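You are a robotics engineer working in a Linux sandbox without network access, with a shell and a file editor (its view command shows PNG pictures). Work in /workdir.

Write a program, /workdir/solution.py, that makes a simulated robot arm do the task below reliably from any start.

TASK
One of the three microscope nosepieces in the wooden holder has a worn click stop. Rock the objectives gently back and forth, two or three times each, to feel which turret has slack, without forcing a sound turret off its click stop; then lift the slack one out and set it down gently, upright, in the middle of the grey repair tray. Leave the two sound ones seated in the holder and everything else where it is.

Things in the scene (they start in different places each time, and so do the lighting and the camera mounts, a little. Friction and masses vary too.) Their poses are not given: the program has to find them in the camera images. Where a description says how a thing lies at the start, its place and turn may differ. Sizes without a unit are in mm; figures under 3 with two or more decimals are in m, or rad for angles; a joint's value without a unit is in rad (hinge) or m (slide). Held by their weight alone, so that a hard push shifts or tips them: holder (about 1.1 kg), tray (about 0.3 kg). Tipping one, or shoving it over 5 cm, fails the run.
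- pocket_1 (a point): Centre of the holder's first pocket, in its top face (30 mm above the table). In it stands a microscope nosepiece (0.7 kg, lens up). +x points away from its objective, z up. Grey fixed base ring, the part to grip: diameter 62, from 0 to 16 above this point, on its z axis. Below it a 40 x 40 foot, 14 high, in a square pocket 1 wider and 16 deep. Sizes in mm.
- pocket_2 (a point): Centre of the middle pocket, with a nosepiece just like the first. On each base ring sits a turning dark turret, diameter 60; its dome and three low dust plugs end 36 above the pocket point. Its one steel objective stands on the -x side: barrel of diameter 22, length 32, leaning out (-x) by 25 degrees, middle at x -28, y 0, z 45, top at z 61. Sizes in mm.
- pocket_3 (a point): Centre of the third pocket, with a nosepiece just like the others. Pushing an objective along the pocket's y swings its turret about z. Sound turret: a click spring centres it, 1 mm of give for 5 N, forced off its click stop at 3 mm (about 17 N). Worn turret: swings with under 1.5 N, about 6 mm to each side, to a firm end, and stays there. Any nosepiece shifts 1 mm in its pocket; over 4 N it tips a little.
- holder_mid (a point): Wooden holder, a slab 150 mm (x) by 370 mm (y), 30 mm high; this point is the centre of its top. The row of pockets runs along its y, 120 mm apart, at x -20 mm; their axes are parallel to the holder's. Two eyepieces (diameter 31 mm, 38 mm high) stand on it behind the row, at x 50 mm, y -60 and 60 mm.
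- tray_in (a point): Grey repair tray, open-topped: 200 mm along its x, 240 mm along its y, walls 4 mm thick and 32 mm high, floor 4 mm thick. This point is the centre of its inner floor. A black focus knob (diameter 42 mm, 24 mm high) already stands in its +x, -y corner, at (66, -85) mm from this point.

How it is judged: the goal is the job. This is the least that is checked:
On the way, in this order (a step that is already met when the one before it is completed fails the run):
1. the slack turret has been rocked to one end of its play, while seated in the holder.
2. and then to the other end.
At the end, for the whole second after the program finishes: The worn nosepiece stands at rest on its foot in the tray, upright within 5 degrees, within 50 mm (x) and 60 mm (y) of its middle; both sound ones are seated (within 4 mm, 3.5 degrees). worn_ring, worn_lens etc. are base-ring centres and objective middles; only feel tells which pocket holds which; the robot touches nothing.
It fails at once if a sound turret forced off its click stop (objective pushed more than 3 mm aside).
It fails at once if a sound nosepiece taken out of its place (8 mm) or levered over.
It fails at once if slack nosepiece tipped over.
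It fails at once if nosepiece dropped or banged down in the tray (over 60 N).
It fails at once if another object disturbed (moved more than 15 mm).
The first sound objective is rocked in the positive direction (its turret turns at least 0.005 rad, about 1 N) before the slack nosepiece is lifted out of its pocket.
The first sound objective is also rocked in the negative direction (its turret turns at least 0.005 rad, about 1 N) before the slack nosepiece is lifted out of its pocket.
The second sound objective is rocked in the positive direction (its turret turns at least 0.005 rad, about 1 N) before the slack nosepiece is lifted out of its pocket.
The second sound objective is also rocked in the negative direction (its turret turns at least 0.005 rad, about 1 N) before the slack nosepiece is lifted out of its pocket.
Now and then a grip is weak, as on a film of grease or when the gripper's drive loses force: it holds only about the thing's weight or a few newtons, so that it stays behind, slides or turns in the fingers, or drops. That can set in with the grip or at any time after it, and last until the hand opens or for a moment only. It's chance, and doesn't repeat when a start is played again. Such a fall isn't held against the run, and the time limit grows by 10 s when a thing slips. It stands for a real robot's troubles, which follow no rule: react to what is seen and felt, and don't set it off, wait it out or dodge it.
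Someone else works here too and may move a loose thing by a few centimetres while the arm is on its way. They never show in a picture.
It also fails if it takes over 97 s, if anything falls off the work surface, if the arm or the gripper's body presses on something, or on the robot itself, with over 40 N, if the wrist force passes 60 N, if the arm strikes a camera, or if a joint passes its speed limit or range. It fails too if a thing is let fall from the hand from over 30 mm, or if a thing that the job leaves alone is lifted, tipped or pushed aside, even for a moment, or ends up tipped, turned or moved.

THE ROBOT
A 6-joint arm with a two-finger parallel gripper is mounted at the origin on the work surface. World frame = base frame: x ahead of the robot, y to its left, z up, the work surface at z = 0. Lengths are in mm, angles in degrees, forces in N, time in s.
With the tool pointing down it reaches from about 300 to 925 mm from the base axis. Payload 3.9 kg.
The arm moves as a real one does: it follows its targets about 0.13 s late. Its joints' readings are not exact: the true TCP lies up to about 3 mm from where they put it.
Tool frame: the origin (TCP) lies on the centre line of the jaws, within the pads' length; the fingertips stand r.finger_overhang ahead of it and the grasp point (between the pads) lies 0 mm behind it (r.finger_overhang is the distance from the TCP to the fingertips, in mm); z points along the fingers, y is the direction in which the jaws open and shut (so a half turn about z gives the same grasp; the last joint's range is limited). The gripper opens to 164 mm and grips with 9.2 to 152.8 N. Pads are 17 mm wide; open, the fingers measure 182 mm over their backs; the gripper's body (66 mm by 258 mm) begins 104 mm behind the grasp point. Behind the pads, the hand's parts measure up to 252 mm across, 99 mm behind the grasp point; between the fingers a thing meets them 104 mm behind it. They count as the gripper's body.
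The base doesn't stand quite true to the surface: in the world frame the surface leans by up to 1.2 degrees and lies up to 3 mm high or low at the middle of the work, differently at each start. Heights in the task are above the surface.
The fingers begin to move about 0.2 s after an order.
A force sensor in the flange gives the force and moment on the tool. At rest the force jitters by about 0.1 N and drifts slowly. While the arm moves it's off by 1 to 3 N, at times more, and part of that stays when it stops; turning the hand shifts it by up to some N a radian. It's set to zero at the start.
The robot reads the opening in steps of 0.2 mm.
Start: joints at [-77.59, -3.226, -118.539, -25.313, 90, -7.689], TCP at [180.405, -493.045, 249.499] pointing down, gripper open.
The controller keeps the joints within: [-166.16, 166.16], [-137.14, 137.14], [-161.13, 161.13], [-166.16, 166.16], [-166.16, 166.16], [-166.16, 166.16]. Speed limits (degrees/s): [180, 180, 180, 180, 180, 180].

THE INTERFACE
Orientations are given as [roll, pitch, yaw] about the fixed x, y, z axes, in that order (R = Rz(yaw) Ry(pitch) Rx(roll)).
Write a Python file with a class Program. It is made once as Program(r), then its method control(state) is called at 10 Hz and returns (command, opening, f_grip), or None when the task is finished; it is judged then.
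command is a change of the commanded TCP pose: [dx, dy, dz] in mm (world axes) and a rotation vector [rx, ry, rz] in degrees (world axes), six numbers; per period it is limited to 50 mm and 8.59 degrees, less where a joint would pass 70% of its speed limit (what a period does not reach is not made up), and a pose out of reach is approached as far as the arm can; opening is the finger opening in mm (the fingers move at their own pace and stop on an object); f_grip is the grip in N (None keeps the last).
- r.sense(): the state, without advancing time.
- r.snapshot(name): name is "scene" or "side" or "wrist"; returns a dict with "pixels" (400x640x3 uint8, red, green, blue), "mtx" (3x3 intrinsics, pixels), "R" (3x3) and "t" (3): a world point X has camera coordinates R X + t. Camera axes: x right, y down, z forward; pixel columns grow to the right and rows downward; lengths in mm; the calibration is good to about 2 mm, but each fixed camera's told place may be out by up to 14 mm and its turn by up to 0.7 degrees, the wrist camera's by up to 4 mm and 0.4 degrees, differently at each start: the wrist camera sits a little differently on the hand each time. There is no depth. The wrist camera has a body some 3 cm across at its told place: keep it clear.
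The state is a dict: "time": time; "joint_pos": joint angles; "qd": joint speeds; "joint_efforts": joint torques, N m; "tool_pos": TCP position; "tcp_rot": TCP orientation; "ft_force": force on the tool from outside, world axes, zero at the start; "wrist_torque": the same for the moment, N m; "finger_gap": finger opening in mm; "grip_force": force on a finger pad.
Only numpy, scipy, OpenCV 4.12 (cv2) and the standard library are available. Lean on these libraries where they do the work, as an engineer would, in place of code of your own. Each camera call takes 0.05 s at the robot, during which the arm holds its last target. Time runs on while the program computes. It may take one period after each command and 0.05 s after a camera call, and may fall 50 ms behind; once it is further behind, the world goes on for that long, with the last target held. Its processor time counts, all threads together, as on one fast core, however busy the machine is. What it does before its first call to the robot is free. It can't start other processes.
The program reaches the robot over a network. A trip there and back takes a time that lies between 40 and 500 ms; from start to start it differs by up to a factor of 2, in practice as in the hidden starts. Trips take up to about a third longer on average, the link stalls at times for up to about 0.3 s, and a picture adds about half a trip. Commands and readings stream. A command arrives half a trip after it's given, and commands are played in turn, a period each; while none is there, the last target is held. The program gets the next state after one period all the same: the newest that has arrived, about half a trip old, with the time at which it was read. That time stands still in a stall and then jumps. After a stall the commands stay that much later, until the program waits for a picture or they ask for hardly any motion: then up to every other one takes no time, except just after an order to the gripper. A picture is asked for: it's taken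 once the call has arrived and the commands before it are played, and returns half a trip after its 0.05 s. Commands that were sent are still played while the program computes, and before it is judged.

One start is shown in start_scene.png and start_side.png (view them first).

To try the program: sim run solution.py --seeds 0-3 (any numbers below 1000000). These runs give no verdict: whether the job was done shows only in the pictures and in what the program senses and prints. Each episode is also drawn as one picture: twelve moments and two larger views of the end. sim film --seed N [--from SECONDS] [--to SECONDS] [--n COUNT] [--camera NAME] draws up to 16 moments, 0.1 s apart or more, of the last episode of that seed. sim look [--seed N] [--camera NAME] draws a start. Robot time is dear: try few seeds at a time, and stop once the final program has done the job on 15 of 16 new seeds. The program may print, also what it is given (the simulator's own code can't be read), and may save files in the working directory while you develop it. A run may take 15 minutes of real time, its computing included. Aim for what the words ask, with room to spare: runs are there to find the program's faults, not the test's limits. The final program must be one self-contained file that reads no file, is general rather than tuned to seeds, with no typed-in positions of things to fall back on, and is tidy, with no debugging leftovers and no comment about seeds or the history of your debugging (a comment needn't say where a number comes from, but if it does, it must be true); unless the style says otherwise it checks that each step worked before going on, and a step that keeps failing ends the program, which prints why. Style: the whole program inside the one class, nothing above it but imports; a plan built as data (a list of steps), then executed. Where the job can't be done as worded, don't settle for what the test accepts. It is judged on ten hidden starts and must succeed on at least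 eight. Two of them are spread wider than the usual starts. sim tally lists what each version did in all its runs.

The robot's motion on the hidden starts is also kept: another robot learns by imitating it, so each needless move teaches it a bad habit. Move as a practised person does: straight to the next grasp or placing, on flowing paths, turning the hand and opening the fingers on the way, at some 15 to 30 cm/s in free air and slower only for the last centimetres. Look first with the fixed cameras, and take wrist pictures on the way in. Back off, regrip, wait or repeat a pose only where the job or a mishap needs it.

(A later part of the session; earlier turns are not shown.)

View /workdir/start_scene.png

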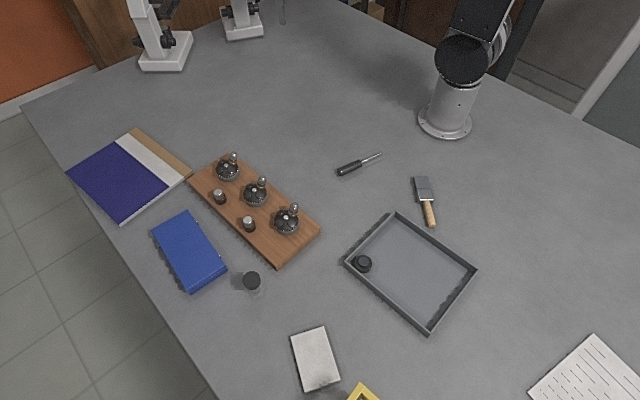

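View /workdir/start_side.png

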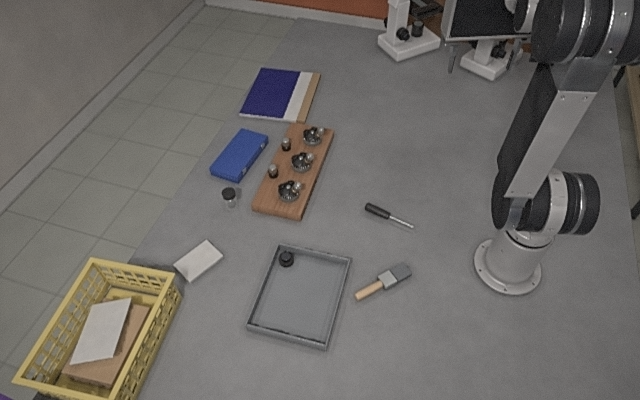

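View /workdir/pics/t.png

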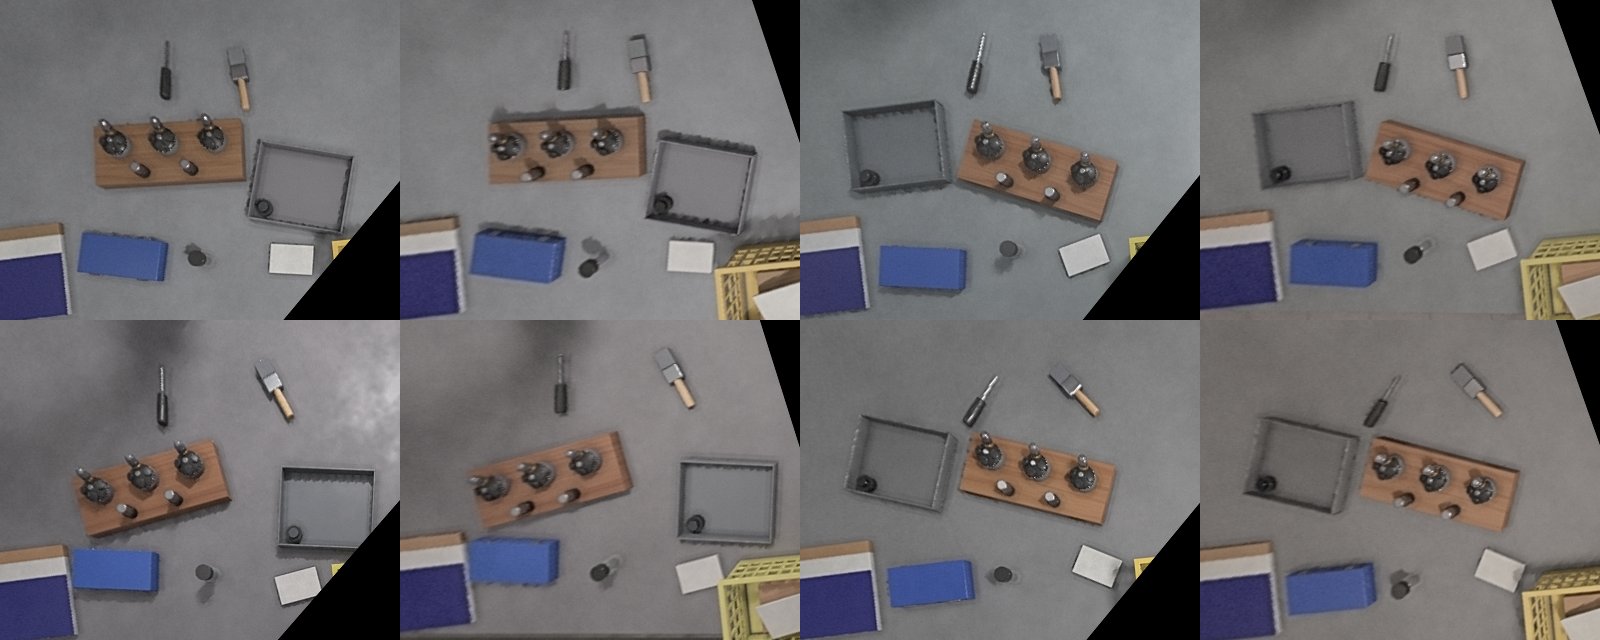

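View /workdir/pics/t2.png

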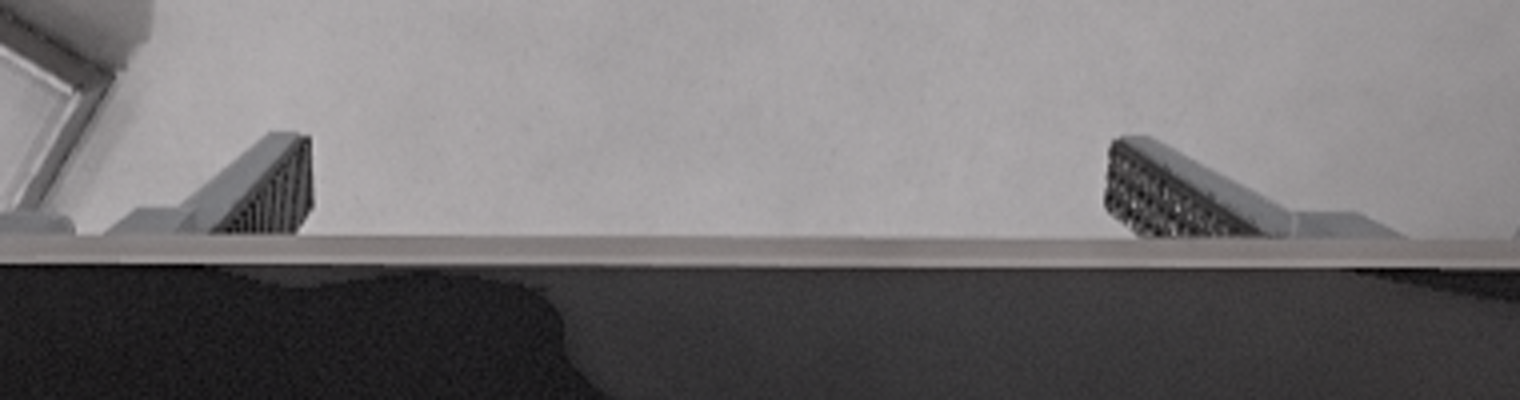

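```bash
cd /workdir; cat > dev/coarse.py <<'E'
import numpy as np, cv2, pickle, glob, time
cv2.setNumThreads(1)
X0,Y0,RES,NX,NY=150,-620,4.,200,310
def rz(a): return np.array([[np.cos(a),-np.sin(a),0],[np.sin(a),np.cos(a),0],[0,0,1]])
def top(s,img,z):
    H=s['mtx']@np.c_[s['R'],s['t']]@np.array([[0,RES,X0],[RES,0,Y0],[0,0,z],[0,0,1.]])
    return cv2.warpPerspective(img,H,(NY,NX),flags=cv2.INTER_LINEAR|cv2.WARP_INVERSE_MAP)
def wood(px):
    p=px.astype(np.float32); r,g,b=p[...,0],p[...,1],p[...,2]
    return np.clip(((r-g)/(r+g+b+30)-0.04)/0.05,0,1)
def holder(shots):
    m=sum(top(s,wood(s['pixels']),25) for s in shots)/len(shots)
    gx,gy=np.mgrid[-58:59,-58:59]*RES
    best=(-1e9,)
    for a in np.radians(np.arange(-90,90,4)):
        u=gx*np.cos(a)+gy*np.sin(a); v=-gx*np.sin(a)+gy*np.cos(a)
        ins=(abs(u)<75)&(abs(v)<185); out=(abs(u)<100)&(abs(v)<210)&~ins
        k=(ins/ins.sum()-out/out.sum()).astype(np.float32)
        sc=cv2.filter2D(m,-1,k,borderType=cv2.BORDER_CONSTANT)
        _,mx,_,(j,i)=cv2.minMaxLoc(sc)
        if mx>best[0]: best=(mx,X0+i*RES,Y0+j*RES,a)
    return best
if __name__=='__main__':
    for f in sorted(glob.glob('data/p0_*')):
        d=pickle.load(open(f,'rb')); t=time.process_time()
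        print(holder([d['scene'],d['side']]),holder([d['scene']]),holder([d['side']]),(time.process_time()-t)/3)
E
python3 dev/coarse.py
cat > dev/probe1.py <<'E'
import numpy as np, pickle, time, os, sys, cv2
from scipy.spatial.transform import Rotation as Ro
E
sed -n '3,/^if __name__/p' dev/coarse.py | sed '$d' >> dev/probe1.py
cat >> dev/probe1.py <<'E'
class Program:
    def __init__(s, r):
        s.r=r; s.st=r.sense(); s.p=s.st['tool_pos'].copy(); s.R=Ro.from_euler('xyz',s.st['tcp_rot'],degrees=True)
        s.open=164; s.f=10; s.log=[]; s.pics=[]; s.g=s.run(); s.tag=''
    def control(s, st):
        s.st=st
        try: p,R=next(s.g)
        except StopIteration:
            pickle.dump((s.log,s.pics),open('/workdir/data/p1_%d.pkl'%os.getpid(),'wb')); print(os.getpid()); return None
        c=np.r_[p-s.p,(R*s.R.inv()).as_rotvec(degrees=True)]; s.p,s.R=p,R
        s.log.append((s.tag,st,p.copy(),s.open))
        return c,s.open,s.f
    def snap(s,n):
        a=s.r.snapshot(n); a['name']=n; a['st']=s.r.sense(); s.pics.append(a); return a
    def move(s,p,yaw,T):
        p0,R0=s.p.copy(),s.R; d=(Ro.from_euler('xyz',[np.pi,0,yaw])*R0.inv()).as_rotvec(); n=int(T*10)
        for i in range(1,n+1):
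            u=i/n; u=u*u*(3-2*u); yield p0+(p-p0)*u,Ro.from_rotvec(d*u)*R0
    def wait(s,n):
        for i in range(n): yield s.p,s.R
    def run(s):
        sh=[s.snap('scene'),s.snap('side')]; s.snap('wrist')
        _,x,y,a=holder(sh); R=rz(a); c=np.array([x,y,30.])
        s.open=40; s.tag='go'
        yield from s.move(c+R@[-48,-120,120],a,2.5)
        s.snap('wrist'); yield from s.wait(5); s.snap('wrist')
        yield from s.move(c+R@[-48,-120,85],a,0.6)
        yield from s.wait(5); s.snap('wrist')
        for v in (2,5,12):
            s.tag='v%d'%v
            for sg in (1,-1,1,-1):
                for i in range(8): yield s.p+R[:,1]*sg*v/10,s.R
                yield from s.wait(5)
        s.tag='go2'
        yield from s.move(c+R@[-48,120,85],a,1.5)
        yield from s.wait(5); s.snap('wrist')
E
sim run dev/probe1.py --seeds 0-1
```

```text
(0.5151131749153137, 530.0, -80.0, np.float64(0.03490658503988659)) (0.6163766384124756, 530.0, -80.0, np.float64(0.03490658503988659)) (0.4599415063858032, 522.0, -76.0, np.float64(0.03490658503988659)) 0.362757537
(0.49439534544944763, 558.0, -128.0, np.float64(0.24434609527920614)) (0.6306712031364441, 574.0, -124.0, np.float64(0.24434609527920614)) (0.6219231486320496, 550.0, -124.0, np.float64(0.24434609527920614)) 0.3499445239999999
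(0.5829845666885376, 574.0, 104.0, np.float64(-0.3141592653589793)) (0.5848736763000488, 574.0, 92.0, np.float64(-0.3141592653589793)) (0.6805503964424133, 574.0, 108.0, np.float64(-0.3141592653589793)) 0.34380051500000003
(0.6138918995857239, 550.0, 92.0, np.float64(-0.24434609527920614)) (0.685272216796875, 546.0, 92.0, np.float64(-0.24434609527920614)) (0.6602034568786621, 558.0, 96.0, np.float64(-0.24434609527920614)) 0.3528230086666668
seed 0: ran (24.31 s, 0.08 s of it while the program computed)
  peaks (forces smoothed over 0.04 s; joint_speed as a share of its limit): {'wrist_N': 1.59, 'joint_speed': 0.27}
  printed:
    1729
seed 1: ran (24.32 s, 0.08 s of it while the program computed)
  peaks (forces smoothed over 0.04 s; joint_speed as a share of its limit): {'wrist_N': 1.22, 'joint_speed': 0.16}
  printed:
    1730
seed 0 drawn, picture: /workdir/pics/film_6_0.png
seed 1 drawn, picture: /workdir/pics/film_6_1.png
2 run
```

```bash
cd /workdir; cat > dev/show1.py <<'E'
import pickle,sys,cv2,numpy as np
np.set_printoptions(precision=2,suppress=True,linewidth=200)
log,pics=pickle.load(open('data/p1_1729.pkl','rb'))
w=[p['pixels'] for p in pics if p['name']=='wrist']
cv2.imwrite('pics/t.png',np.vstack([np.hstack(w[1:3]),np.hstack(w[3:5])])[...,::-1])
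cv2.imwrite('pics/t2.png',cv2.resize(w[3][110:270,230:470,::-1],None,fx=6,fy=6,interpolation=cv2.INTER_CUBIC))
for t,st,p,o in log: print(t,'%.2f'%st['time'],p,st['tool_pos']-p,st['ft_force'],st['wrist_torque'],st['finger_gap'],st['grip_force'])
E
python3 dev/show1.py
```

View /workdir/pics/t.png

View /workdir/pics/t2.png

View /workdir/pics/film_6_0.png

```text
go 0.00 [ 181.76 -490.34  248.59] [-1.45 -2.32  0.46] [0. 0. 0.] [-0. -0.  0.] 164.052 0.0
go 0.65 [ 185.96 -483.63  247.25] [-5.64 -9.02  1.79] [-0.04 -0.08  0.12] [-0.01  0.   -0.01] 164.052 0.0
go 0.72 [ 192.67 -472.9   245.12] [-12.26 -19.69   4.18] [-0.41 -0.46  0.19] [-0.05  0.04  0.01] 164.052 0.0
go 0.85 [ 201.64 -458.54  242.26] [-19.14 -30.75   6.54] [-0.42 -1.21  0.37] [-0.08  0.05 -0.01] 162.31599999999997 0.0
go 0.94 [ 212.65 -440.94  238.75] [-26.53 -42.7    8.87] [-1.23 -1.97 -0.09] [-0.11  0.06 -0.01] 151.46599999999998 0.0
go 1.04 [ 225.44 -420.47  234.67] [-32.95 -53.2   11.03] [-1.27 -0.58  0.57] [-0.08  0.08  0.  ] 136.927 0.0
go 1.15 [ 239.79 -397.52  230.1 ] [-37.67 -61.01  12.58] [-0.76 -0.88 -0.08] [-0.09  0.06  0.  ] 120.86899999999999 0.0
go 1.25 [ 255.46 -372.47  225.11] [-42.33 -68.75  14.16] [-1.62 -0.88  0.26] [-0.07  0.06 -0.02] 105.89599999999999 0.0
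go 1.35 [ 272.19 -345.7   219.78] [-46.33 -75.38  15.54] [-1.92 -0.34 -0.94] [-0.06  0.07  0.  ] 91.14 0.0
go 1.45 [ 289.77 -317.59  214.19] [-49.61 -80.86  16.66] [-2.1  -1.31 -0.16] [-0.04  0.08  0.  ] 76.167 0.0
go 1.54 [ 307.94 -288.53  208.4 ] [-53.52 -87.29  17.93] [-2.44  0.03 -0.25] [-0.06  0.09  0.01] 62.495999999999995 0.0
go 1.65 [ 326.46 -258.89  202.5 ] [-54.05 -88.31  18.12] [-2.17  0.62  0.29] [-0.02  0.09  0.01] 46.438 0.0
go 1.75 [ 345.11 -229.07  196.56] [-55.21 -90.28  18.47] [-2.98  0.43 -0.75] [-0.02  0.11  0.01] 40.796 0.0
go 1.84 [ 363.64 -199.43  190.65] [-57.18 -93.54  19.09] [-3.44 -0.43 -0.39] [-0.03  0.12  0.01] 40.145 0.0
go 1.95 [ 381.81 -170.37  184.87] [-55.4  -90.8   18.53] [-2.46 -0.19 -0.66] [0.01 0.12 0.02] 39.928 0.0
go 2.05 [ 399.38 -142.26  179.27] [-54.39 -89.32  18.61] [-3.01 -0.65  0.08] [-0.01  0.12  0.02] 39.928 0.0
go 2.15 [ 416.12 -115.49  173.94] [-52.71 -86.65  18.24] [-5.19  0.18 -0.53] [0.01 0.15 0.02] 39.928 0.0
go 2.24 [431.78 -90.44 168.95] [-51.84 -85.14  18.02] [-4.62 -1.08  0.19] [0.   0.17 0.02] 39.928 0.0
go 2.35 [446.13 -67.49 164.38] [-47.46 -77.59  16.37] [-4.85 -1.17 -0.14] [-0.04  0.14  0.02] 39.928 0.0
go 2.45 [458.93 -47.02 160.3 ] [-44.52 -70.87  14.29] [-6.02 -0.01 -0.71] [0.01 0.19 0.04] 39.928 0.0
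go 2.55 [469.93 -29.42 156.8 ] [-40.12 -63.42  12.75] [-5.83 -1.13 -0.33] [0.01 0.17 0.03] 39.928 0.0
go 2.65 [478.91 -15.06 153.94] [-34.91 -54.78  11.09] [-5.93 -1.11 -0.44] [-0.    0.2   0.03] 39.928 0.0
go 2.75 [485.62  -4.33 151.8 ] [-28.93 -44.91   9.15] [-6.21 -0.65 -0.77] [-0.    0.2   0.04] 39.928 0.0
go 2.85 [489.81   2.38 150.46] [-22.25 -33.9    6.92] [-6.49 -2.07  0.04] [0.   0.19 0.04] 39.928 0.0
go 2.95 [491.27   4.71 150.  ] [-14.75 -21.68   4.54] [-6.5  -1.19  0.25] [0.02 0.2  0.05] 39.928 0.0
go 3.04 [491.27   4.71 150.  ] [ -8.29 -11.61   2.57] [-6.71 -0.83  0.3 ] [0.05 0.18 0.05] 39.928 0.0
go 3.32 [491.27   4.71 150.  ] [-0.47 -0.6   0.47] [-7.33 -2.14 -0.11] [-0.03  0.24  0.05] 39.928 0.0
go 3.42 [491.27   4.71 150.  ] [-0.15 -0.4   0.45] [-7.42 -2.05 -0.11] [-0.05  0.25  0.05] 39.928 0.0
go 3.52 [491.27   4.71 150.  ] [-0.05 -0.45  0.43] [-7.49 -1.99 -0.2 ] [-0.04  0.26  0.05] 39.928 0.0
go 3.62 [491.27   4.71 150.  ] [ 0.02 -0.42  0.43] [-7.74 -1.94 -0.05] [-0.04  0.28  0.04] 39.928 0.0
go 3.73 [491.27   4.71 147.41] [ 0.05 -0.42  3.03] [-8.08 -2.09 -0.13] [-0.04  0.26  0.05] 39.928 0.0
go 3.99 [491.27   4.71 140.93] [ 0.09 -0.38  9.53] [-7.66 -1.73 -0.06] [-0.06  0.26  0.04] 39.928 0.0
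go 4.10 [491.27   4.71 132.5 ] [ 0.75 -0.44 17.78] [-7.7  -2.14  0.09] [-0.05  0.27  0.05] 39.928 0.0
go 4.20 [491.27   4.71 124.07] [ 1.35 -0.52 23.53] [-7.   -1.87  1.23] [-0.03  0.23  0.05] 39.928 0.0
go 4.29 [491.27   4.71 117.59] [ 0.92 -0.48 24.  ] [-7.4  -1.7   0.34] [-0.04  0.24  0.05] 39.928 0.0
go 4.40 [491.27   4.71 115.  ] [ 0.56 -0.42 17.74] [-7.73 -1.66  0.2 ] [-0.04  0.26  0.05] 39.928 0.0
go 4.49 [491.27   4.71 115.  ] [ 0.37 -0.41 10.41] [-7.11 -1.54 -0.18] [-0.03  0.24  0.05] 39.928 0.0
go 4.59 [491.27   4.71 115.  ] [ 0.12 -0.36  4.25] [-7.01 -1.74 -0.81] [-0.03  0.26  0.05] 39.928 0.0
go 4.70 [491.27   4.71 115.  ] [ 0.08 -0.37  1.22] [-7.47 -1.58 -0.15] [-0.03  0.25  0.05] 39.928 0.0
go 4.79 [491.27   4.71 115.  ] [ 0.18 -0.37  0.7 ] [-7.34 -1.94  0.  ] [-0.03  0.24  0.06] 39.928 0.0
go 4.90 [491.27   4.71 115.  ] [ 0.24 -0.36  0.65] [-7.22 -1.65 -0.04] [-0.04  0.24  0.05] 39.928 0.0
v2 4.99 [491.33   4.9  115.  ] [ 0.17 -0.57  0.62] [-7.13 -2.05  0.18] [-0.04  0.25  0.05] 39.928 0.0
v2 5.28 [491.39   5.09 115.  ] [ 0.02 -0.75  0.51] [-7.46 -1.96  0.15] [-0.04  0.25  0.05] 39.928 0.0
v2 5.36 [491.45   5.28 115.  ] [-0.04 -0.94  0.48] [-7.41 -1.97  0.5 ] [-0.06  0.25  0.05] 39.928 0.0
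v2 5.47 [491.51   5.47 115.  ] [-0.15 -1.01  0.4 ] [-7.41 -1.99  0.18] [-0.04  0.24  0.04] 39.928 0.0
v2 5.58 [491.58   5.66 115.  ] [-0.28 -0.94  0.3 ] [-7.17 -1.94 -0.24] [-0.05  0.24  0.05] 39.928 0.0
v2 5.67 [491.64   5.85 115.  ] [-0.3  -0.95  0.3 ] [-6.94 -2.04  0.19] [-0.05  0.24  0.05] 39.928 0.0
v2 5.78 [491.7    6.04 115.  ] [-0.41 -0.93  0.21] [-7.15 -2.07  0.4 ] [-0.04  0.25  0.05] 39.928 0.0
v2 5.87 [491.76   6.23 115.  ] [-0.47 -0.91  0.17] [-7.13 -1.92  0.22] [-0.05  0.24  0.05] 39.928 0.0
v2 5.97 [491.76   6.23 115.  ] [-0.51 -0.7   0.07] [-7.17 -2.04  0.21] [-0.05  0.23  0.04] 39.928 0.0
v2 6.08 [491.76   6.23 115.  ] [-0.42 -0.51  0.08] [-7.28 -1.92  0.04] [-0.05  0.25  0.05] 39.928 0.0
v2 6.17 [491.76   6.23 115.  ] [-0.18 -0.41  0.26] [-7.39 -1.73  0.01] [-0.04  0.23  0.05] 39.928 0.0
v2 6.28 [491.76   6.23 115.  ] [-0.02 -0.4   0.37] [-7.04 -1.87 -0.16] [-0.04  0.24  0.04] 39.928 0.0
v2 6.38 [491.76   6.23 115.  ] [ 0.08 -0.4   0.43] [-6.77 -1.69 -0.58] [-0.03  0.24  0.05] 39.928 0.0
v2 6.47 [491.7    6.04 115.  ] [ 0.17 -0.19  0.44] [-7.15 -1.44  0.06] [-0.04  0.25  0.05] 39.928 0.0
v2 6.58 [491.64   5.85 115.  ] [ 0.28 -0.04  0.52] [-7.11 -1.86 -0.36] [-0.04  0.24  0.05] 39.928 0.0
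v2 6.67 [491.58   5.66 115.  ] [0.33 0.17 0.46] [-7.13 -2.03 -0.29] [-0.04  0.24  0.05] 39.928 0.0
v2 6.78 [491.51   5.47 115.  ] [0.4  0.36 0.49] [-7.   -2.04 -0.14] [-0.03  0.24  0.04] 39.928 0.0
v2 6.88 [491.45   5.28 115.  ] [0.48 0.53 0.49] [-7.2  -2.02 -0.25] [-0.04  0.24  0.04] 39.928 0.0
v2 6.97 [491.39   5.09 115.  ] [0.51 0.69 0.47] [-7.44 -1.94 -0.26] [-0.03  0.24  0.04] 39.928 0.0
v2 7.08 [491.33   4.9  115.  ] [0.57 0.57 0.49] [-7.13 -1.79 -0.25] [-0.04  0.25  0.05] 39.928 0.0
v2 7.17 [491.27   4.71 115.  ] [0.66 0.41 0.5 ] [-7.39 -1.4  -0.31] [-0.04  0.25  0.05] 39.928 0.0
v2 7.28 [491.27   4.71 115.  ] [0.66 0.12 0.51] [-6.81 -1.5  -0.65] [-0.03  0.22  0.04] 39.928 0.0
v2 7.38 [491.27   4.71 115.  ] [ 0.63 -0.18  0.59] [-6.59 -1.68 -0.31] [-0.05  0.23  0.04] 39.928 0.0
v2 7.47 [491.27   4.71 115.  ] [ 0.43 -0.34  0.54] [-6.91 -2.09 -0.39] [-0.05  0.24  0.04] 39.928 0.0
v2 7.58 [491.27   4.71 115.  ] [ 0.26 -0.42  0.5 ] [-6.74 -1.6  -0.36] [-0.03  0.22  0.05] 39.928 0.0
v2 7.67 [491.27   4.71 115.  ] [ 0.24 -0.4   0.52] [-6.68 -1.55 -0.73] [-0.04  0.23  0.05] 39.928 0.0
v2 7.78 [491.33   4.9  115.  ] [ 0.1  -0.6   0.48] [-6.63 -1.49 -0.38] [-0.05  0.23  0.05] 39.928 0.0
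v2 7.88 [491.39   5.09 115.  ] [ 0.   -0.8   0.45] [-6.6  -1.37 -0.69] [-0.03  0.23  0.05] 39.928 0.0
v2 7.97 [491.45   5.28 115.  ] [-0.05 -1.    0.47] [-6.68 -1.63 -0.49] [-0.03  0.23  0.04] 39.928 0.0
v2 8.07 [491.51   5.47 115.  ] [-0.12 -1.15  0.47] [-6.38 -1.34 -0.36] [-0.03  0.23  0.04] 39.928 0.0
v2 8.17 [491.58   5.66 115.  ] [-0.17 -1.36  0.47] [-6.67 -1.56 -0.37] [-0.03  0.23  0.05] 39.928 0.0
v2 8.27 [491.64   5.85 115.  ] [-0.27 -1.5   0.46] [-6.69 -1.4  -0.35] [-0.04  0.22  0.05] 39.928 0.0
v2 8.37 [491.7    6.04 115.  ] [-0.33 -1.41  0.44] [-6.78 -1.96 -0.31] [-0.05  0.23  0.05] 39.928 0.0
v2 8.47 [491.76   6.23 115.  ] [-0.37 -1.25  0.46] [-6.81 -1.89  0.06] [-0.05  0.23  0.05] 39.928 0.0
v2 8.57 [491.76   6.23 115.  ] [-0.42 -0.9   0.44] [-6.91 -1.92 -0.23] [-0.04  0.23  0.05] 39.928 0.0
v2 8.67 [491.76   6.23 115.  ] [-0.44 -0.63  0.32] [-7.2  -2.1  -0.33] [-0.04  0.25  0.04] 39.928 0.0
v2 8.77 [491.76   6.23 115.  ] [-0.23 -0.45  0.38] [-6.85 -1.84 -0.35] [-0.04  0.24  0.05] 39.928 0.0
v2 8.88 [491.76   6.23 115.  ] [-0.11 -0.38  0.37] [-7.09 -2.04 -0.42] [-0.05  0.23  0.05] 39.928 0.0
v2 8.97 [491.76   6.23 115.  ] [-0.05 -0.4   0.37] [-7.25 -1.97 -0.05] [-0.04  0.24  0.04] 39.928 0.0
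v2 9.07 [491.7    6.04 115.  ] [ 0.11 -0.21  0.46] [-7.16 -2.05 -0.34] [-0.05  0.23  0.04] 39.928 0.0
v2 9.18 [491.64   5.85 115.  ] [ 0.18 -0.02  0.44] [-7.23 -2.    0.04] [-0.03  0.23  0.04] 39.928 0.0
v2 9.27 [491.58   5.66 115.  ] [0.25 0.21 0.43] [-6.9  -1.91 -0.01] [-0.06  0.23  0.05] 39.928 0.0
v2 9.36 [491.51   5.47 115.  ] [0.3  0.37 0.43] [-7.25 -1.79 -0.26] [-0.05  0.25  0.05] 39.928 0.0
v2 9.45 [491.45   5.28 115.  ] [0.35 0.56 0.42] [-7.12 -1.95 -0.29] [-0.05  0.25  0.04] 39.928 0.0
v2 9.57 [491.39   5.09 115.  ] [0.44 0.69 0.44] [-7.24 -1.92 -0.1 ] [-0.04  0.25  0.05] 39.928 0.0
v2 9.68 [491.33   4.9  115.  ] [0.51 0.59 0.45] [-7.48 -2.42  0.07] [-0.05  0.25  0.04] 39.928 0.0
v2 9.77 [491.27   4.71 115.  ] [0.55 0.43 0.41] [-7.64 -2.06  0.11] [-0.06  0.23  0.05] 39.928 0.0
v2 9.88 [491.27   4.71 115.  ] [0.58 0.11 0.43] [-7.18 -1.97  0.  ] [-0.06  0.23  0.06] 39.928 0.0
v2 9.97 [491.27   4.71 115.  ] [ 0.61 -0.12  0.55] [-7.49 -2.38 -0.04] [-0.06  0.24  0.04] 39.928 0.0
v2 10.07 [491.27   4.71 115.  ] [ 0.36 -0.31  0.46] [-7.31 -2.28  0.25] [-0.05  0.25  0.04] 39.928 0.0
v2 10.18 [491.27   4.71 115.  ] [ 0.19 -0.4   0.42] [-7.   -1.99  0.19] [-0.05  0.25  0.05] 39.928 0.0
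v2 10.28 [491.27   4.71 115.  ] [ 0.14 -0.37  0.44] [-7.07 -2.17  0.24] [-0.04  0.24  0.05] 39.928 0.0
v5 10.36 [491.42   5.18 115.  ] [-0.05 -0.84  0.44] [-7.04 -2.19  0.25] [-0.05  0.24  0.04] 39.928 0.0
v5 10.46 [491.58   5.66 115.  ] [-0.24 -1.34  0.4 ] [-7.14 -2.05  0.37] [-0.05  0.25  0.04] 39.928 0.0
v5 10.57 [491.73   6.13 115.  ] [-0.41 -1.84  0.42] [-7.25 -2.14  0.06] [-0.06  0.24  0.04] 39.928 0.0
v5 10.67 [491.89   6.61 115.  ] [-0.56 -2.3   0.42] [-6.93 -1.87  0.18] [-0.04  0.23  0.05] 39.928 0.0
v5 10.78 [492.04   7.08 115.  ] [-0.72 -2.38  0.4 ] [-7.22 -1.88  0.24] [-0.04  0.24  0.05] 39.928 0.0
v5 10.86 [492.19   7.56 115.  ] [-0.87 -2.38  0.43] [-7.2  -1.87  0.38] [-0.03  0.26  0.05] 39.928 0.0
v5 10.97 [492.35   8.03 115.  ] [-0.96 -2.09  0.33] [-7.15 -2.18 -0.15] [-0.03  0.24  0.05] 39.928 0.0
v5 11.07 [492.5    8.51 115.  ] [-0.75 -1.97  0.39] [-7.49 -1.85 -0.56] [-0.06  0.25  0.04] 39.928 0.0
v5 11.18 [492.5    8.51 115.  ] [-0.42 -1.45  0.44] [-7.74 -2.21 -0.62] [-0.05  0.26  0.05] 39.928 0.0
v5 11.26 [492.5    8.51 115.  ] [-0.16 -1.03  0.47] [-7.73 -2.47 -0.41] [-0.05  0.26  0.05] 39.928 0.0
v5 11.38 [492.5    8.51 115.  ] [ 0.05 -0.56  0.49] [-7.77 -2.37 -0.7 ] [-0.05  0.27  0.04] 39.928 0.0
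v5 11.46 [492.5    8.51 115.  ] [ 0.11 -0.47  0.5 ] [-7.32 -2.15 -0.39] [-0.05  0.26  0.06] 39.928 0.0
v5 11.57 [492.5    8.51 115.  ] [ 0.15 -0.42  0.51] [-7.53 -1.95 -0.5 ] [-0.06  0.26  0.06] 39.928 0.0
v5 11.68 [492.35   8.03 115.  ] [0.38 0.09 0.56] [-7.79 -2.47 -0.48] [-0.07  0.25  0.05] 39.928 0.0
v5 11.77 [492.19   7.56 115.  ] [0.43 0.55 0.47] [-7.53 -2.19 -0.6 ] [-0.05  0.25  0.05] 39.928 0.0
v5 11.88 [492.04   7.08 115.  ] [0.56 1.07 0.45] [-7.53 -2.22 -0.58] [-0.05  0.25  0.05] 39.928 0.0
v5 11.97 [491.89   6.61 115.  ] [0.74 1.49 0.45] [-7.4  -2.24 -0.66] [-0.02  0.26  0.05] 39.928 0.0
v5 12.07 [491.73   6.13 115.  ] [0.89 1.59 0.47] [-7.38 -1.75 -0.54] [-0.04  0.25  0.05] 39.928 0.0
v5 12.18 [491.58   5.66 115.  ] [1.06 1.47 0.46] [-7.32 -2.12 -0.61] [-0.04  0.25  0.06] 39.928 0.0
v5 12.28 [491.42   5.18 115.  ] [1.08 1.32 0.51] [-7.48 -1.69 -0.43] [-0.03  0.26  0.05] 39.928 0.0
v5 12.36 [491.27   4.71 115.  ] [0.93 1.29 0.47] [-7.27 -1.48 -0.4 ] [-0.02  0.25  0.06] 39.928 0.0
v5 12.47 [491.27   4.71 115.  ] [0.59 0.71 0.43] [-7.32 -1.19 -0.12] [-0.03  0.25  0.04] 39.928 0.0
v5 12.57 [491.27   4.71 115.  ] [0.31 0.23 0.4 ] [-6.94 -1.18 -0.34] [-0.03  0.24  0.05] 39.928 0.0
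v5 12.68 [491.27   4.71 115.  ] [ 0.09 -0.24  0.36] [-7.04 -1.51 -0.28] [-0.04  0.24  0.05] 39.928 0.0
v5 12.76 [491.27   4.71 115.  ] [ 0.01 -0.33  0.36] [-6.92 -1.46  0.02] [-0.03  0.22  0.06] 39.928 0.0
v5 12.87 [491.27   4.71 115.  ] [-0.05 -0.36  0.33] [-6.97 -1.43 -0.09] [-0.03  0.23  0.05] 39.928 0.0
v5 12.97 [491.42   5.18 115.  ] [-0.13 -0.83  0.38] [-6.86 -1.6   0.07] [-0.02  0.23  0.05] 39.928 0.0
v5 13.07 [491.58   5.66 115.  ] [-0.26 -1.36  0.41] [-6.49 -1.31 -0.1 ] [-0.03  0.22  0.05] 39.928 0.0
v5 13.18 [491.73   6.13 115.  ] [-0.41 -1.83  0.42] [-6.81 -1.4  -0.21] [-0.02  0.23  0.05] 39.928 0.0
v5 13.28 [491.89   6.61 115.  ] [-0.53 -2.3   0.44] [-6.73 -1.65 -0.39] [-0.05  0.23  0.04] 39.928 0.0
v5 13.38 [492.04   7.08 115.  ] [-0.71 -2.38  0.43] [-6.85 -1.45 -0.13] [-0.04  0.24  0.05] 39.928 0.0
v5 13.47 [492.19   7.56 115.  ] [-0.89 -2.23  0.42] [-7.58 -1.61 -0.09] [-0.04  0.25  0.05] 39.928 0.0
v5 13.57 [492.35   8.03 115.  ] [-0.95 -2.13  0.39] [-7.74 -1.52 -0.15] [-0.04  0.25  0.05] 39.928 0.0
v5 13.68 [492.5    8.51 115.  ] [-0.68 -1.93  0.44] [-7.25 -1.86 -0.17] [-0.04  0.25  0.05] 39.928 0.0
v5 13.77 [492.5    8.51 115.  ] [-0.41 -1.5   0.46] [-7.09 -1.89 -0.11] [-0.06  0.24  0.03] 39.928 0.0
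v5 13.87 [492.5    8.51 115.  ] [-0.12 -0.99  0.51] [-7.41 -1.88  0.14] [-0.04  0.25  0.05] 39.928 0.0
v5 13.97 [492.5    8.51 115.  ] [ 0.11 -0.57  0.52] [-7.81 -1.77  0.28] [-0.03  0.26  0.05] 39.928 0.0
v5 14.07 [492.5    8.51 115.  ] [ 0.16 -0.44  0.52] [-7.4  -1.73 -0.17] [-0.03  0.25  0.05] 39.928 0.0
v5 14.16 [492.5    8.51 115.  ] [ 0.21 -0.42  0.55] [-7.38 -1.81 -0.05] [-0.04  0.25  0.05] 39.928 0.0
v5 14.27 [492.35   8.03 115.  ] [0.41 0.06 0.58] [-7.86 -1.97  0.14] [-0.04  0.25  0.04] 39.928 0.0
v5 14.38 [492.19   7.56 115.  ] [0.43 0.56 0.49] [-7.56 -1.75  0.13] [-0.04  0.24  0.05] 39.928 0.0
v5 14.47 [492.04   7.08 115.  ] [0.58 1.03 0.46] [-7.42 -1.9  -0.01] [-0.03  0.25  0.05] 39.928 0.0
v5 14.57 [491.89   6.61 115.  ] [0.75 1.51 0.49] [-7.38 -1.72  0.26] [-0.03  0.25  0.06] 39.928 0.0
v5 14.68 [491.73   6.13 115.  ] [0.91 1.57 0.49] [-7.22 -1.63 -0.41] [-0.03  0.24  0.04] 39.928 0.0
v5 14.78 [491.58   5.66 115.  ] [1.06 1.46 0.46] [-7.05 -1.68 -0.29] [-0.04  0.24  0.05] 39.928 0.0
v5 14.88 [491.42   5.18 115.  ] [1.1  1.32 0.52] [-7.06 -1.9  -0.24] [-0.04  0.25  0.05] 39.928 0.0
v5 14.97 [491.27   4.71 115.  ] [0.89 1.21 0.47] [-7.16 -1.56 -0.3 ] [-0.04  0.24  0.04] 39.928 0.0
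v5 15.07 [491.27   4.71 115.  ] [0.53 0.68 0.4 ] [-7.23 -1.77  0.06] [-0.05  0.25  0.05] 39.928 0.0
v5 15.17 [491.27   4.71 115.  ] [0.32 0.19 0.41] [-7.69 -1.66  0.03] [-0.06  0.26  0.05] 39.928 0.0
v5 15.27 [491.27   4.71 115.  ] [ 0.1  -0.19  0.37] [-7.19 -1.94  0.07] [-0.04  0.24  0.06] 39.928 0.0
v5 15.38 [491.27   4.71 115.  ] [ 0.02 -0.35  0.36] [-7.15 -1.84 -0.12] [-0.05  0.24  0.05] 39.928 0.0
v5 15.47 [491.27   4.71 115.  ] [-0.   -0.37  0.36] [-7.22 -1.93 -0.3 ] [-0.03  0.24  0.05] 39.928 0.0
v12 15.57 [491.64   5.85 115.  ] [-0.37 -1.47  0.38] [-7.26 -2.    0.27] [-0.05  0.24  0.06] 39.928 0.0
v12 15.68 [492.01   6.99 115.  ] [-0.74 -2.62  0.39] [-6.82 -1.97 -0.03] [-0.05  0.24  0.06] 39.928 0.0
v12 15.78 [492.38   8.13 115.  ] [-1.06 -3.78  0.42] [-7.15 -1.78 -0.45] [-0.05  0.23  0.05] 39.928 0.0
v12 15.87 [492.75   9.27 115.  ] [-1.43 -4.44  0.41] [-7.24 -1.66 -0.12] [-0.06  0.24  0.05] 39.928 0.0
v12 15.97 [493.12  10.41 115.  ] [-1.74 -4.33  0.34] [-7.46 -1.2  -0.3 ] [-0.02  0.26  0.06] 39.928 0.0
v12 16.07 [493.49  11.55 115.  ] [-1.48 -4.21  0.45] [-7.17 -1.85  0.04] [-0.03  0.24  0.05] 39.928 0.0
v12 16.18 [493.86  12.69 115.  ] [-1.2  -4.1   0.54] [-7.35 -1.97 -0.18] [-0.05  0.25  0.05] 39.928 0.0
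v12 16.27 [494.23  13.84 115.  ] [-1.04 -4.02  0.58] [-7.28 -2.08  0.11] [-0.04  0.25  0.04] 39.928 0.0
v12 16.37 [494.23  13.84 115.  ] [-0.62 -2.93  0.59] [-7.67 -2.42  0.16] [-0.06  0.26  0.05] 39.928 0.0
v12 16.40 [494.23  13.84 115.  ] [-0.51 -2.54  0.57] [-7.97 -2.4  -0.24] [-0.06  0.27  0.05] 39.928 0.0
v12 16.57 [494.23  13.84 115.  ] [-0.01 -0.8   0.47] [-6.83 -1.58 -0.25] [-0.02  0.24  0.05] 39.928 0.0
v12 16.68 [494.23  13.84 115.  ] [ 0.1  -0.41  0.46] [-7.15 -1.86 -0.23] [-0.04  0.24  0.04] 39.928 0.0
v12 16.77 [494.23  13.84 115.  ] [ 0.07 -0.35  0.43] [-7.36 -2.11 -0.47] [-0.04  0.24  0.04] 39.928 0.0
v12 16.88 [493.86  12.69 115.  ] [0.5  0.76 0.48] [-7.18 -1.69 -0.51] [-0.04  0.25  0.05] 39.928 0.0
v12 16.97 [493.49  11.55 115.  ] [0.84 1.93 0.43] [-7.39 -2.03 -0.55] [-0.05  0.25  0.04] 39.928 0.0
v12 17.07 [493.12  10.41 115.  ] [1.21 3.04 0.44] [-7.41 -1.56 -0.57] [-0.05  0.25  0.04] 39.928 0.0
v12 17.18 [492.75   9.27 115.  ] [1.59 4.12 0.45] [-7.23 -1.53 -0.4 ] [-0.02  0.25  0.04] 39.928 0.0
v12 17.27 [492.38   8.13 115.  ] [2.   4.39 0.47] [-7.06 -1.87 -0.71] [-0.05  0.25  0.04] 39.928 0.0
v12 17.38 [492.01   6.99 115.  ] [2.01 4.26 0.47] [-7.   -2.18 -0.49] [-0.05  0.25  0.04] 39.928 0.0
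v12 17.48 [491.64   5.85 115.  ] [1.74 4.15 0.38] [-7.28 -1.82 -0.62] [-0.06  0.25  0.05] 39.928 0.0
v12 17.57 [491.27   4.71 115.  ] [1.48 4.04 0.29] [-7.56 -1.85 -0.9 ] [-0.05  0.25  0.04] 39.928 0.0
v12 17.68 [491.27   4.71 115.  ] [1.05 2.82 0.32] [-7.56 -1.69 -0.77] [-0.04  0.26  0.05] 39.928 0.0
v12 17.77 [491.27   4.71 115.  ] [0.71 1.64 0.39] [-7.26 -1.04 -0.38] [-0.02  0.25  0.05] 39.928 0.0
v12 17.88 [491.27   4.71 115.  ] [0.35 0.46 0.42] [-7.22 -1.29 -0.65] [-0.05  0.25  0.06] 39.928 0.0
v12 17.97 [491.27   4.71 115.  ] [ 0.14 -0.15  0.41] [-7.1  -1.58 -0.15] [-0.02  0.23  0.04] 39.928 0.0
v12 18.07 [491.27   4.71 115.  ] [ 0.11 -0.34  0.44] [-6.67 -1.31  0.1 ] [-0.03  0.23  0.04] 39.928 0.0
v12 18.18 [491.64   5.85 115.  ] [-0.28 -1.48  0.43] [-6.53 -1.2  -0.19] [-0.03  0.23  0.05] 39.928 0.0
v12 18.27 [492.01   6.99 115.  ] [-0.65 -2.62  0.46] [-6.96 -1.25 -0.2 ] [-0.03  0.24  0.04] 39.928 0.0
v12 18.38 [492.38   8.13 115.  ] [-1.04 -3.77  0.43] [-6.99 -1.12  0.01] [-0.03  0.24  0.04] 39.928 0.0
v12 18.38 [492.75   9.27 115.  ] [-1.41 -4.91  0.43] [-6.99 -1.12  0.01] [-0.03  0.24  0.04] 39.928 0.0
v12 18.57 [493.12  10.41 115.  ] [-1.76 -5.07  0.46] [-7.02 -1.64  0.63] [-0.05  0.23  0.04] 39.928 0.0
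v12 18.68 [493.49  11.55 115.  ] [-1.85 -4.96  0.37] [-7.02 -1.54 -0.24] [-0.03  0.25  0.04] 39.928 0.0
v12 18.76 [493.86  12.69 115.  ] [-1.65 -5.07  0.51] [-7.46 -1.72 -0.21] [-0.04  0.24  0.04] 39.928 0.0
v12 18.88 [494.23  13.84 115.  ] [-1.32 -4.75  0.58] [-7.17 -2.18 -0.42] [-0.06  0.23  0.05] 39.928 0.0
v12 18.98 [494.23  13.84 115.  ] [-0.89 -3.55  0.55] [-7.39 -2.59 -0.45] [-0.06  0.23  0.04] 39.928 0.0
v12 19.07 [494.23  13.84 115.  ] [-0.51 -2.33  0.5 ] [-6.99 -2.78 -0.39] [-0.07  0.24  0.04] 39.928 0.0
v12 19.17 [494.23  13.84 115.  ] [-0.17 -1.3   0.5 ] [-6.92 -1.68 -0.17] [-0.03  0.26  0.05] 39.928 0.0
v12 19.27 [494.23  13.84 115.  ] [ 0.05 -0.54  0.48] [-7.3  -1.73 -0.21] [-0.04  0.25  0.04] 39.928 0.0
v12 19.38 [494.23  13.84 115.  ] [ 0.07 -0.39  0.44] [-7.56 -1.89 -0.52] [-0.05  0.25  0.05] 39.928 0.0
v12 19.47 [493.86  12.69 115.  ] [0.45 0.79 0.43] [-7.57 -2.02 -0.32] [-0.05  0.25  0.05] 39.928 0.0
v12 19.57 [493.49  11.55 115.  ] [0.86 1.9  0.47] [-7.31 -2.17 -0.1 ] [-0.04  0.25  0.04] 39.928 0.0
v12 19.67 [493.12  10.41 115.  ] [1.24 3.07 0.48] [-7.56 -1.76 -0.46] [-0.04  0.26  0.06] 39.928 0.0
v12 19.77 [492.75   9.27 115.  ] [1.57 4.1  0.43] [-7.43 -1.74 -0.36] [-0.02  0.23  0.05] 39.928 0.0
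v12 19.88 [492.38   8.13 115.  ] [1.98 4.38 0.47] [-7.81 -1.9  -0.72] [-0.02  0.26  0.05] 39.928 0.0
v12 19.97 [492.01   6.99 115.  ] [2.06 4.33 0.48] [-7.02 -1.9   0.17] [-0.04  0.24  0.05] 39.928 0.0
v12 20.07 [491.64   5.85 115.  ] [1.71 4.14 0.36] [-6.87 -1.1  -0.15] [-0.02  0.23  0.06] 39.928 0.0
v12 20.18 [491.27   4.71 115.  ] [1.47 4.04 0.27] [-6.62 -1.47  0.27] [-0.04  0.24  0.05] 39.928 0.0
v12 20.27 [491.27   4.71 115.  ] [1.11 2.92 0.34] [-6.97 -1.54 -0.42] [-0.05  0.23  0.04] 39.928 0.0
v12 20.38 [491.27   4.71 115.  ] [0.7  1.64 0.36] [-7.04 -2.01 -0.22] [-0.05  0.24  0.05] 39.928 0.0
v12 20.48 [491.27   4.71 115.  ] [0.38 0.46 0.43] [-6.54 -1.74 -0.21] [-0.05  0.23  0.04] 39.928 0.0
v12 20.57 [491.27   4.71 115.  ] [ 0.1  -0.21  0.39] [-6.42 -1.71 -0.32] [-0.04  0.23  0.05] 39.928 0.0
v12 20.68 [491.27   4.71 115.  ] [ 0.11 -0.36  0.43] [-6.47 -1.55 -0.49] [-0.04  0.22  0.05] 39.928 0.0
go2 20.77 [492.21   7.61 115.  ] [-0.87 -3.25  0.39] [-6.61 -1.41 -0.19] [-0.03  0.23  0.05] 39.928 0.0
go2 20.87 [494.87  15.8  115.  ] [ -3.52 -11.43   0.42] [-6.68 -1.3  -0.46] [-0.03  0.22  0.04] 39.928 0.0
go2 20.97 [498.98  28.44 115.  ] [ -7.6  -24.07   0.45] [-6.53 -1.49 -0.47] [-0.03  0.22  0.04] 39.928 0.0
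go2 21.07 [504.28  44.74 115.  ] [-12.92 -39.55   0.42] [-6.86 -2.8  -0.03] [-0.16  0.26  0.04] 39.928 0.0
go2 21.18 [510.49  63.88 115.  ] [-17.5  -53.9    0.56] [-8.02 -3.33  0.17] [-0.17  0.31  0.06] 39.928 0.0
go2 21.27 [517.37  85.05 115.  ] [-20.98 -65.55   0.66] [-7.5  -2.51 -0.09] [-0.16  0.29  0.04] 39.928 0.0
go2 21.38 [524.65 107.44 115.  ] [-23.76 -74.28   0.56] [-7.63 -2.82 -0.01] [-0.14  0.26  0.03] 39.928 0.0
go2 21.47 [532.05 130.23 115.  ] [-26.07 -81.62   0.52] [-7.67 -3.55 -0.4 ] [-0.12  0.26  0.05] 39.928 0.0
go2 21.57 [539.33 152.61 115.  ] [-27.   -84.7    0.54] [-7.26 -1.9  -0.59] [-0.1   0.26  0.04] 39.928 0.0
go2 21.68 [546.2  173.78 115.  ] [-26.35 -82.88   0.54] [-7.66 -2.2  -0.22] [-0.07  0.26  0.04] 39.928 0.0
go2 21.77 [552.42 192.92 115.  ] [-25.94 -81.6    0.53] [-7.03 -1.43  0.62] [-0.06  0.27  0.05] 39.928 0.0
go2 21.87 [557.72 209.22 115.  ] [-23.94 -75.36   0.55] [-6.91 -1.95  1.12] [-0.04  0.25  0.04] 39.928 0.0
go2 21.98 [561.83 221.87 115.  ] [-20.35 -64.22   0.59] [-7.58 -2.01  0.57] [-0.01  0.25  0.06] 39.928 0.0
go2 22.07 [564.49 230.05 115.  ] [-16.46 -51.92   0.52] [-7.06 -1.81  0.13] [0.03 0.22 0.06] 39.928 0.0
go2 22.15 [565.43 232.96 115.  ] [-12.95 -40.89   0.52] [-7.18 -1.4  -0.55] [0.   0.22 0.06] 39.928 0.0
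go2 22.15 [565.43 232.96 115.  ] [-12.95 -40.89   0.52] [-7.18 -1.4  -0.55] [0.   0.22 0.06] 39.928 0.0
go2 22.38 [565.43 232.96 115.  ] [ -3.14 -10.13   0.45] [-6.69  0.37 -0.06] [0.14 0.2  0.05] 39.928 0.0
go2 22.48 [565.43 232.96 115.  ] [-1.4  -4.61  0.41] [-6.87 -1.78 -0.24] [-0.    0.24  0.04] 39.928 0.0
go2 22.56 [565.43 232.96 115.  ] [-0.57 -2.19  0.41] [-6.91 -2.14 -0.31] [-0.01  0.23  0.04] 39.928 0.0
go2 22.68 [565.43 232.96 115.  ] [-0.06 -0.8   0.42] [-7.3  -2.64 -0.51] [-0.05  0.26  0.05] 39.928 0.0
```

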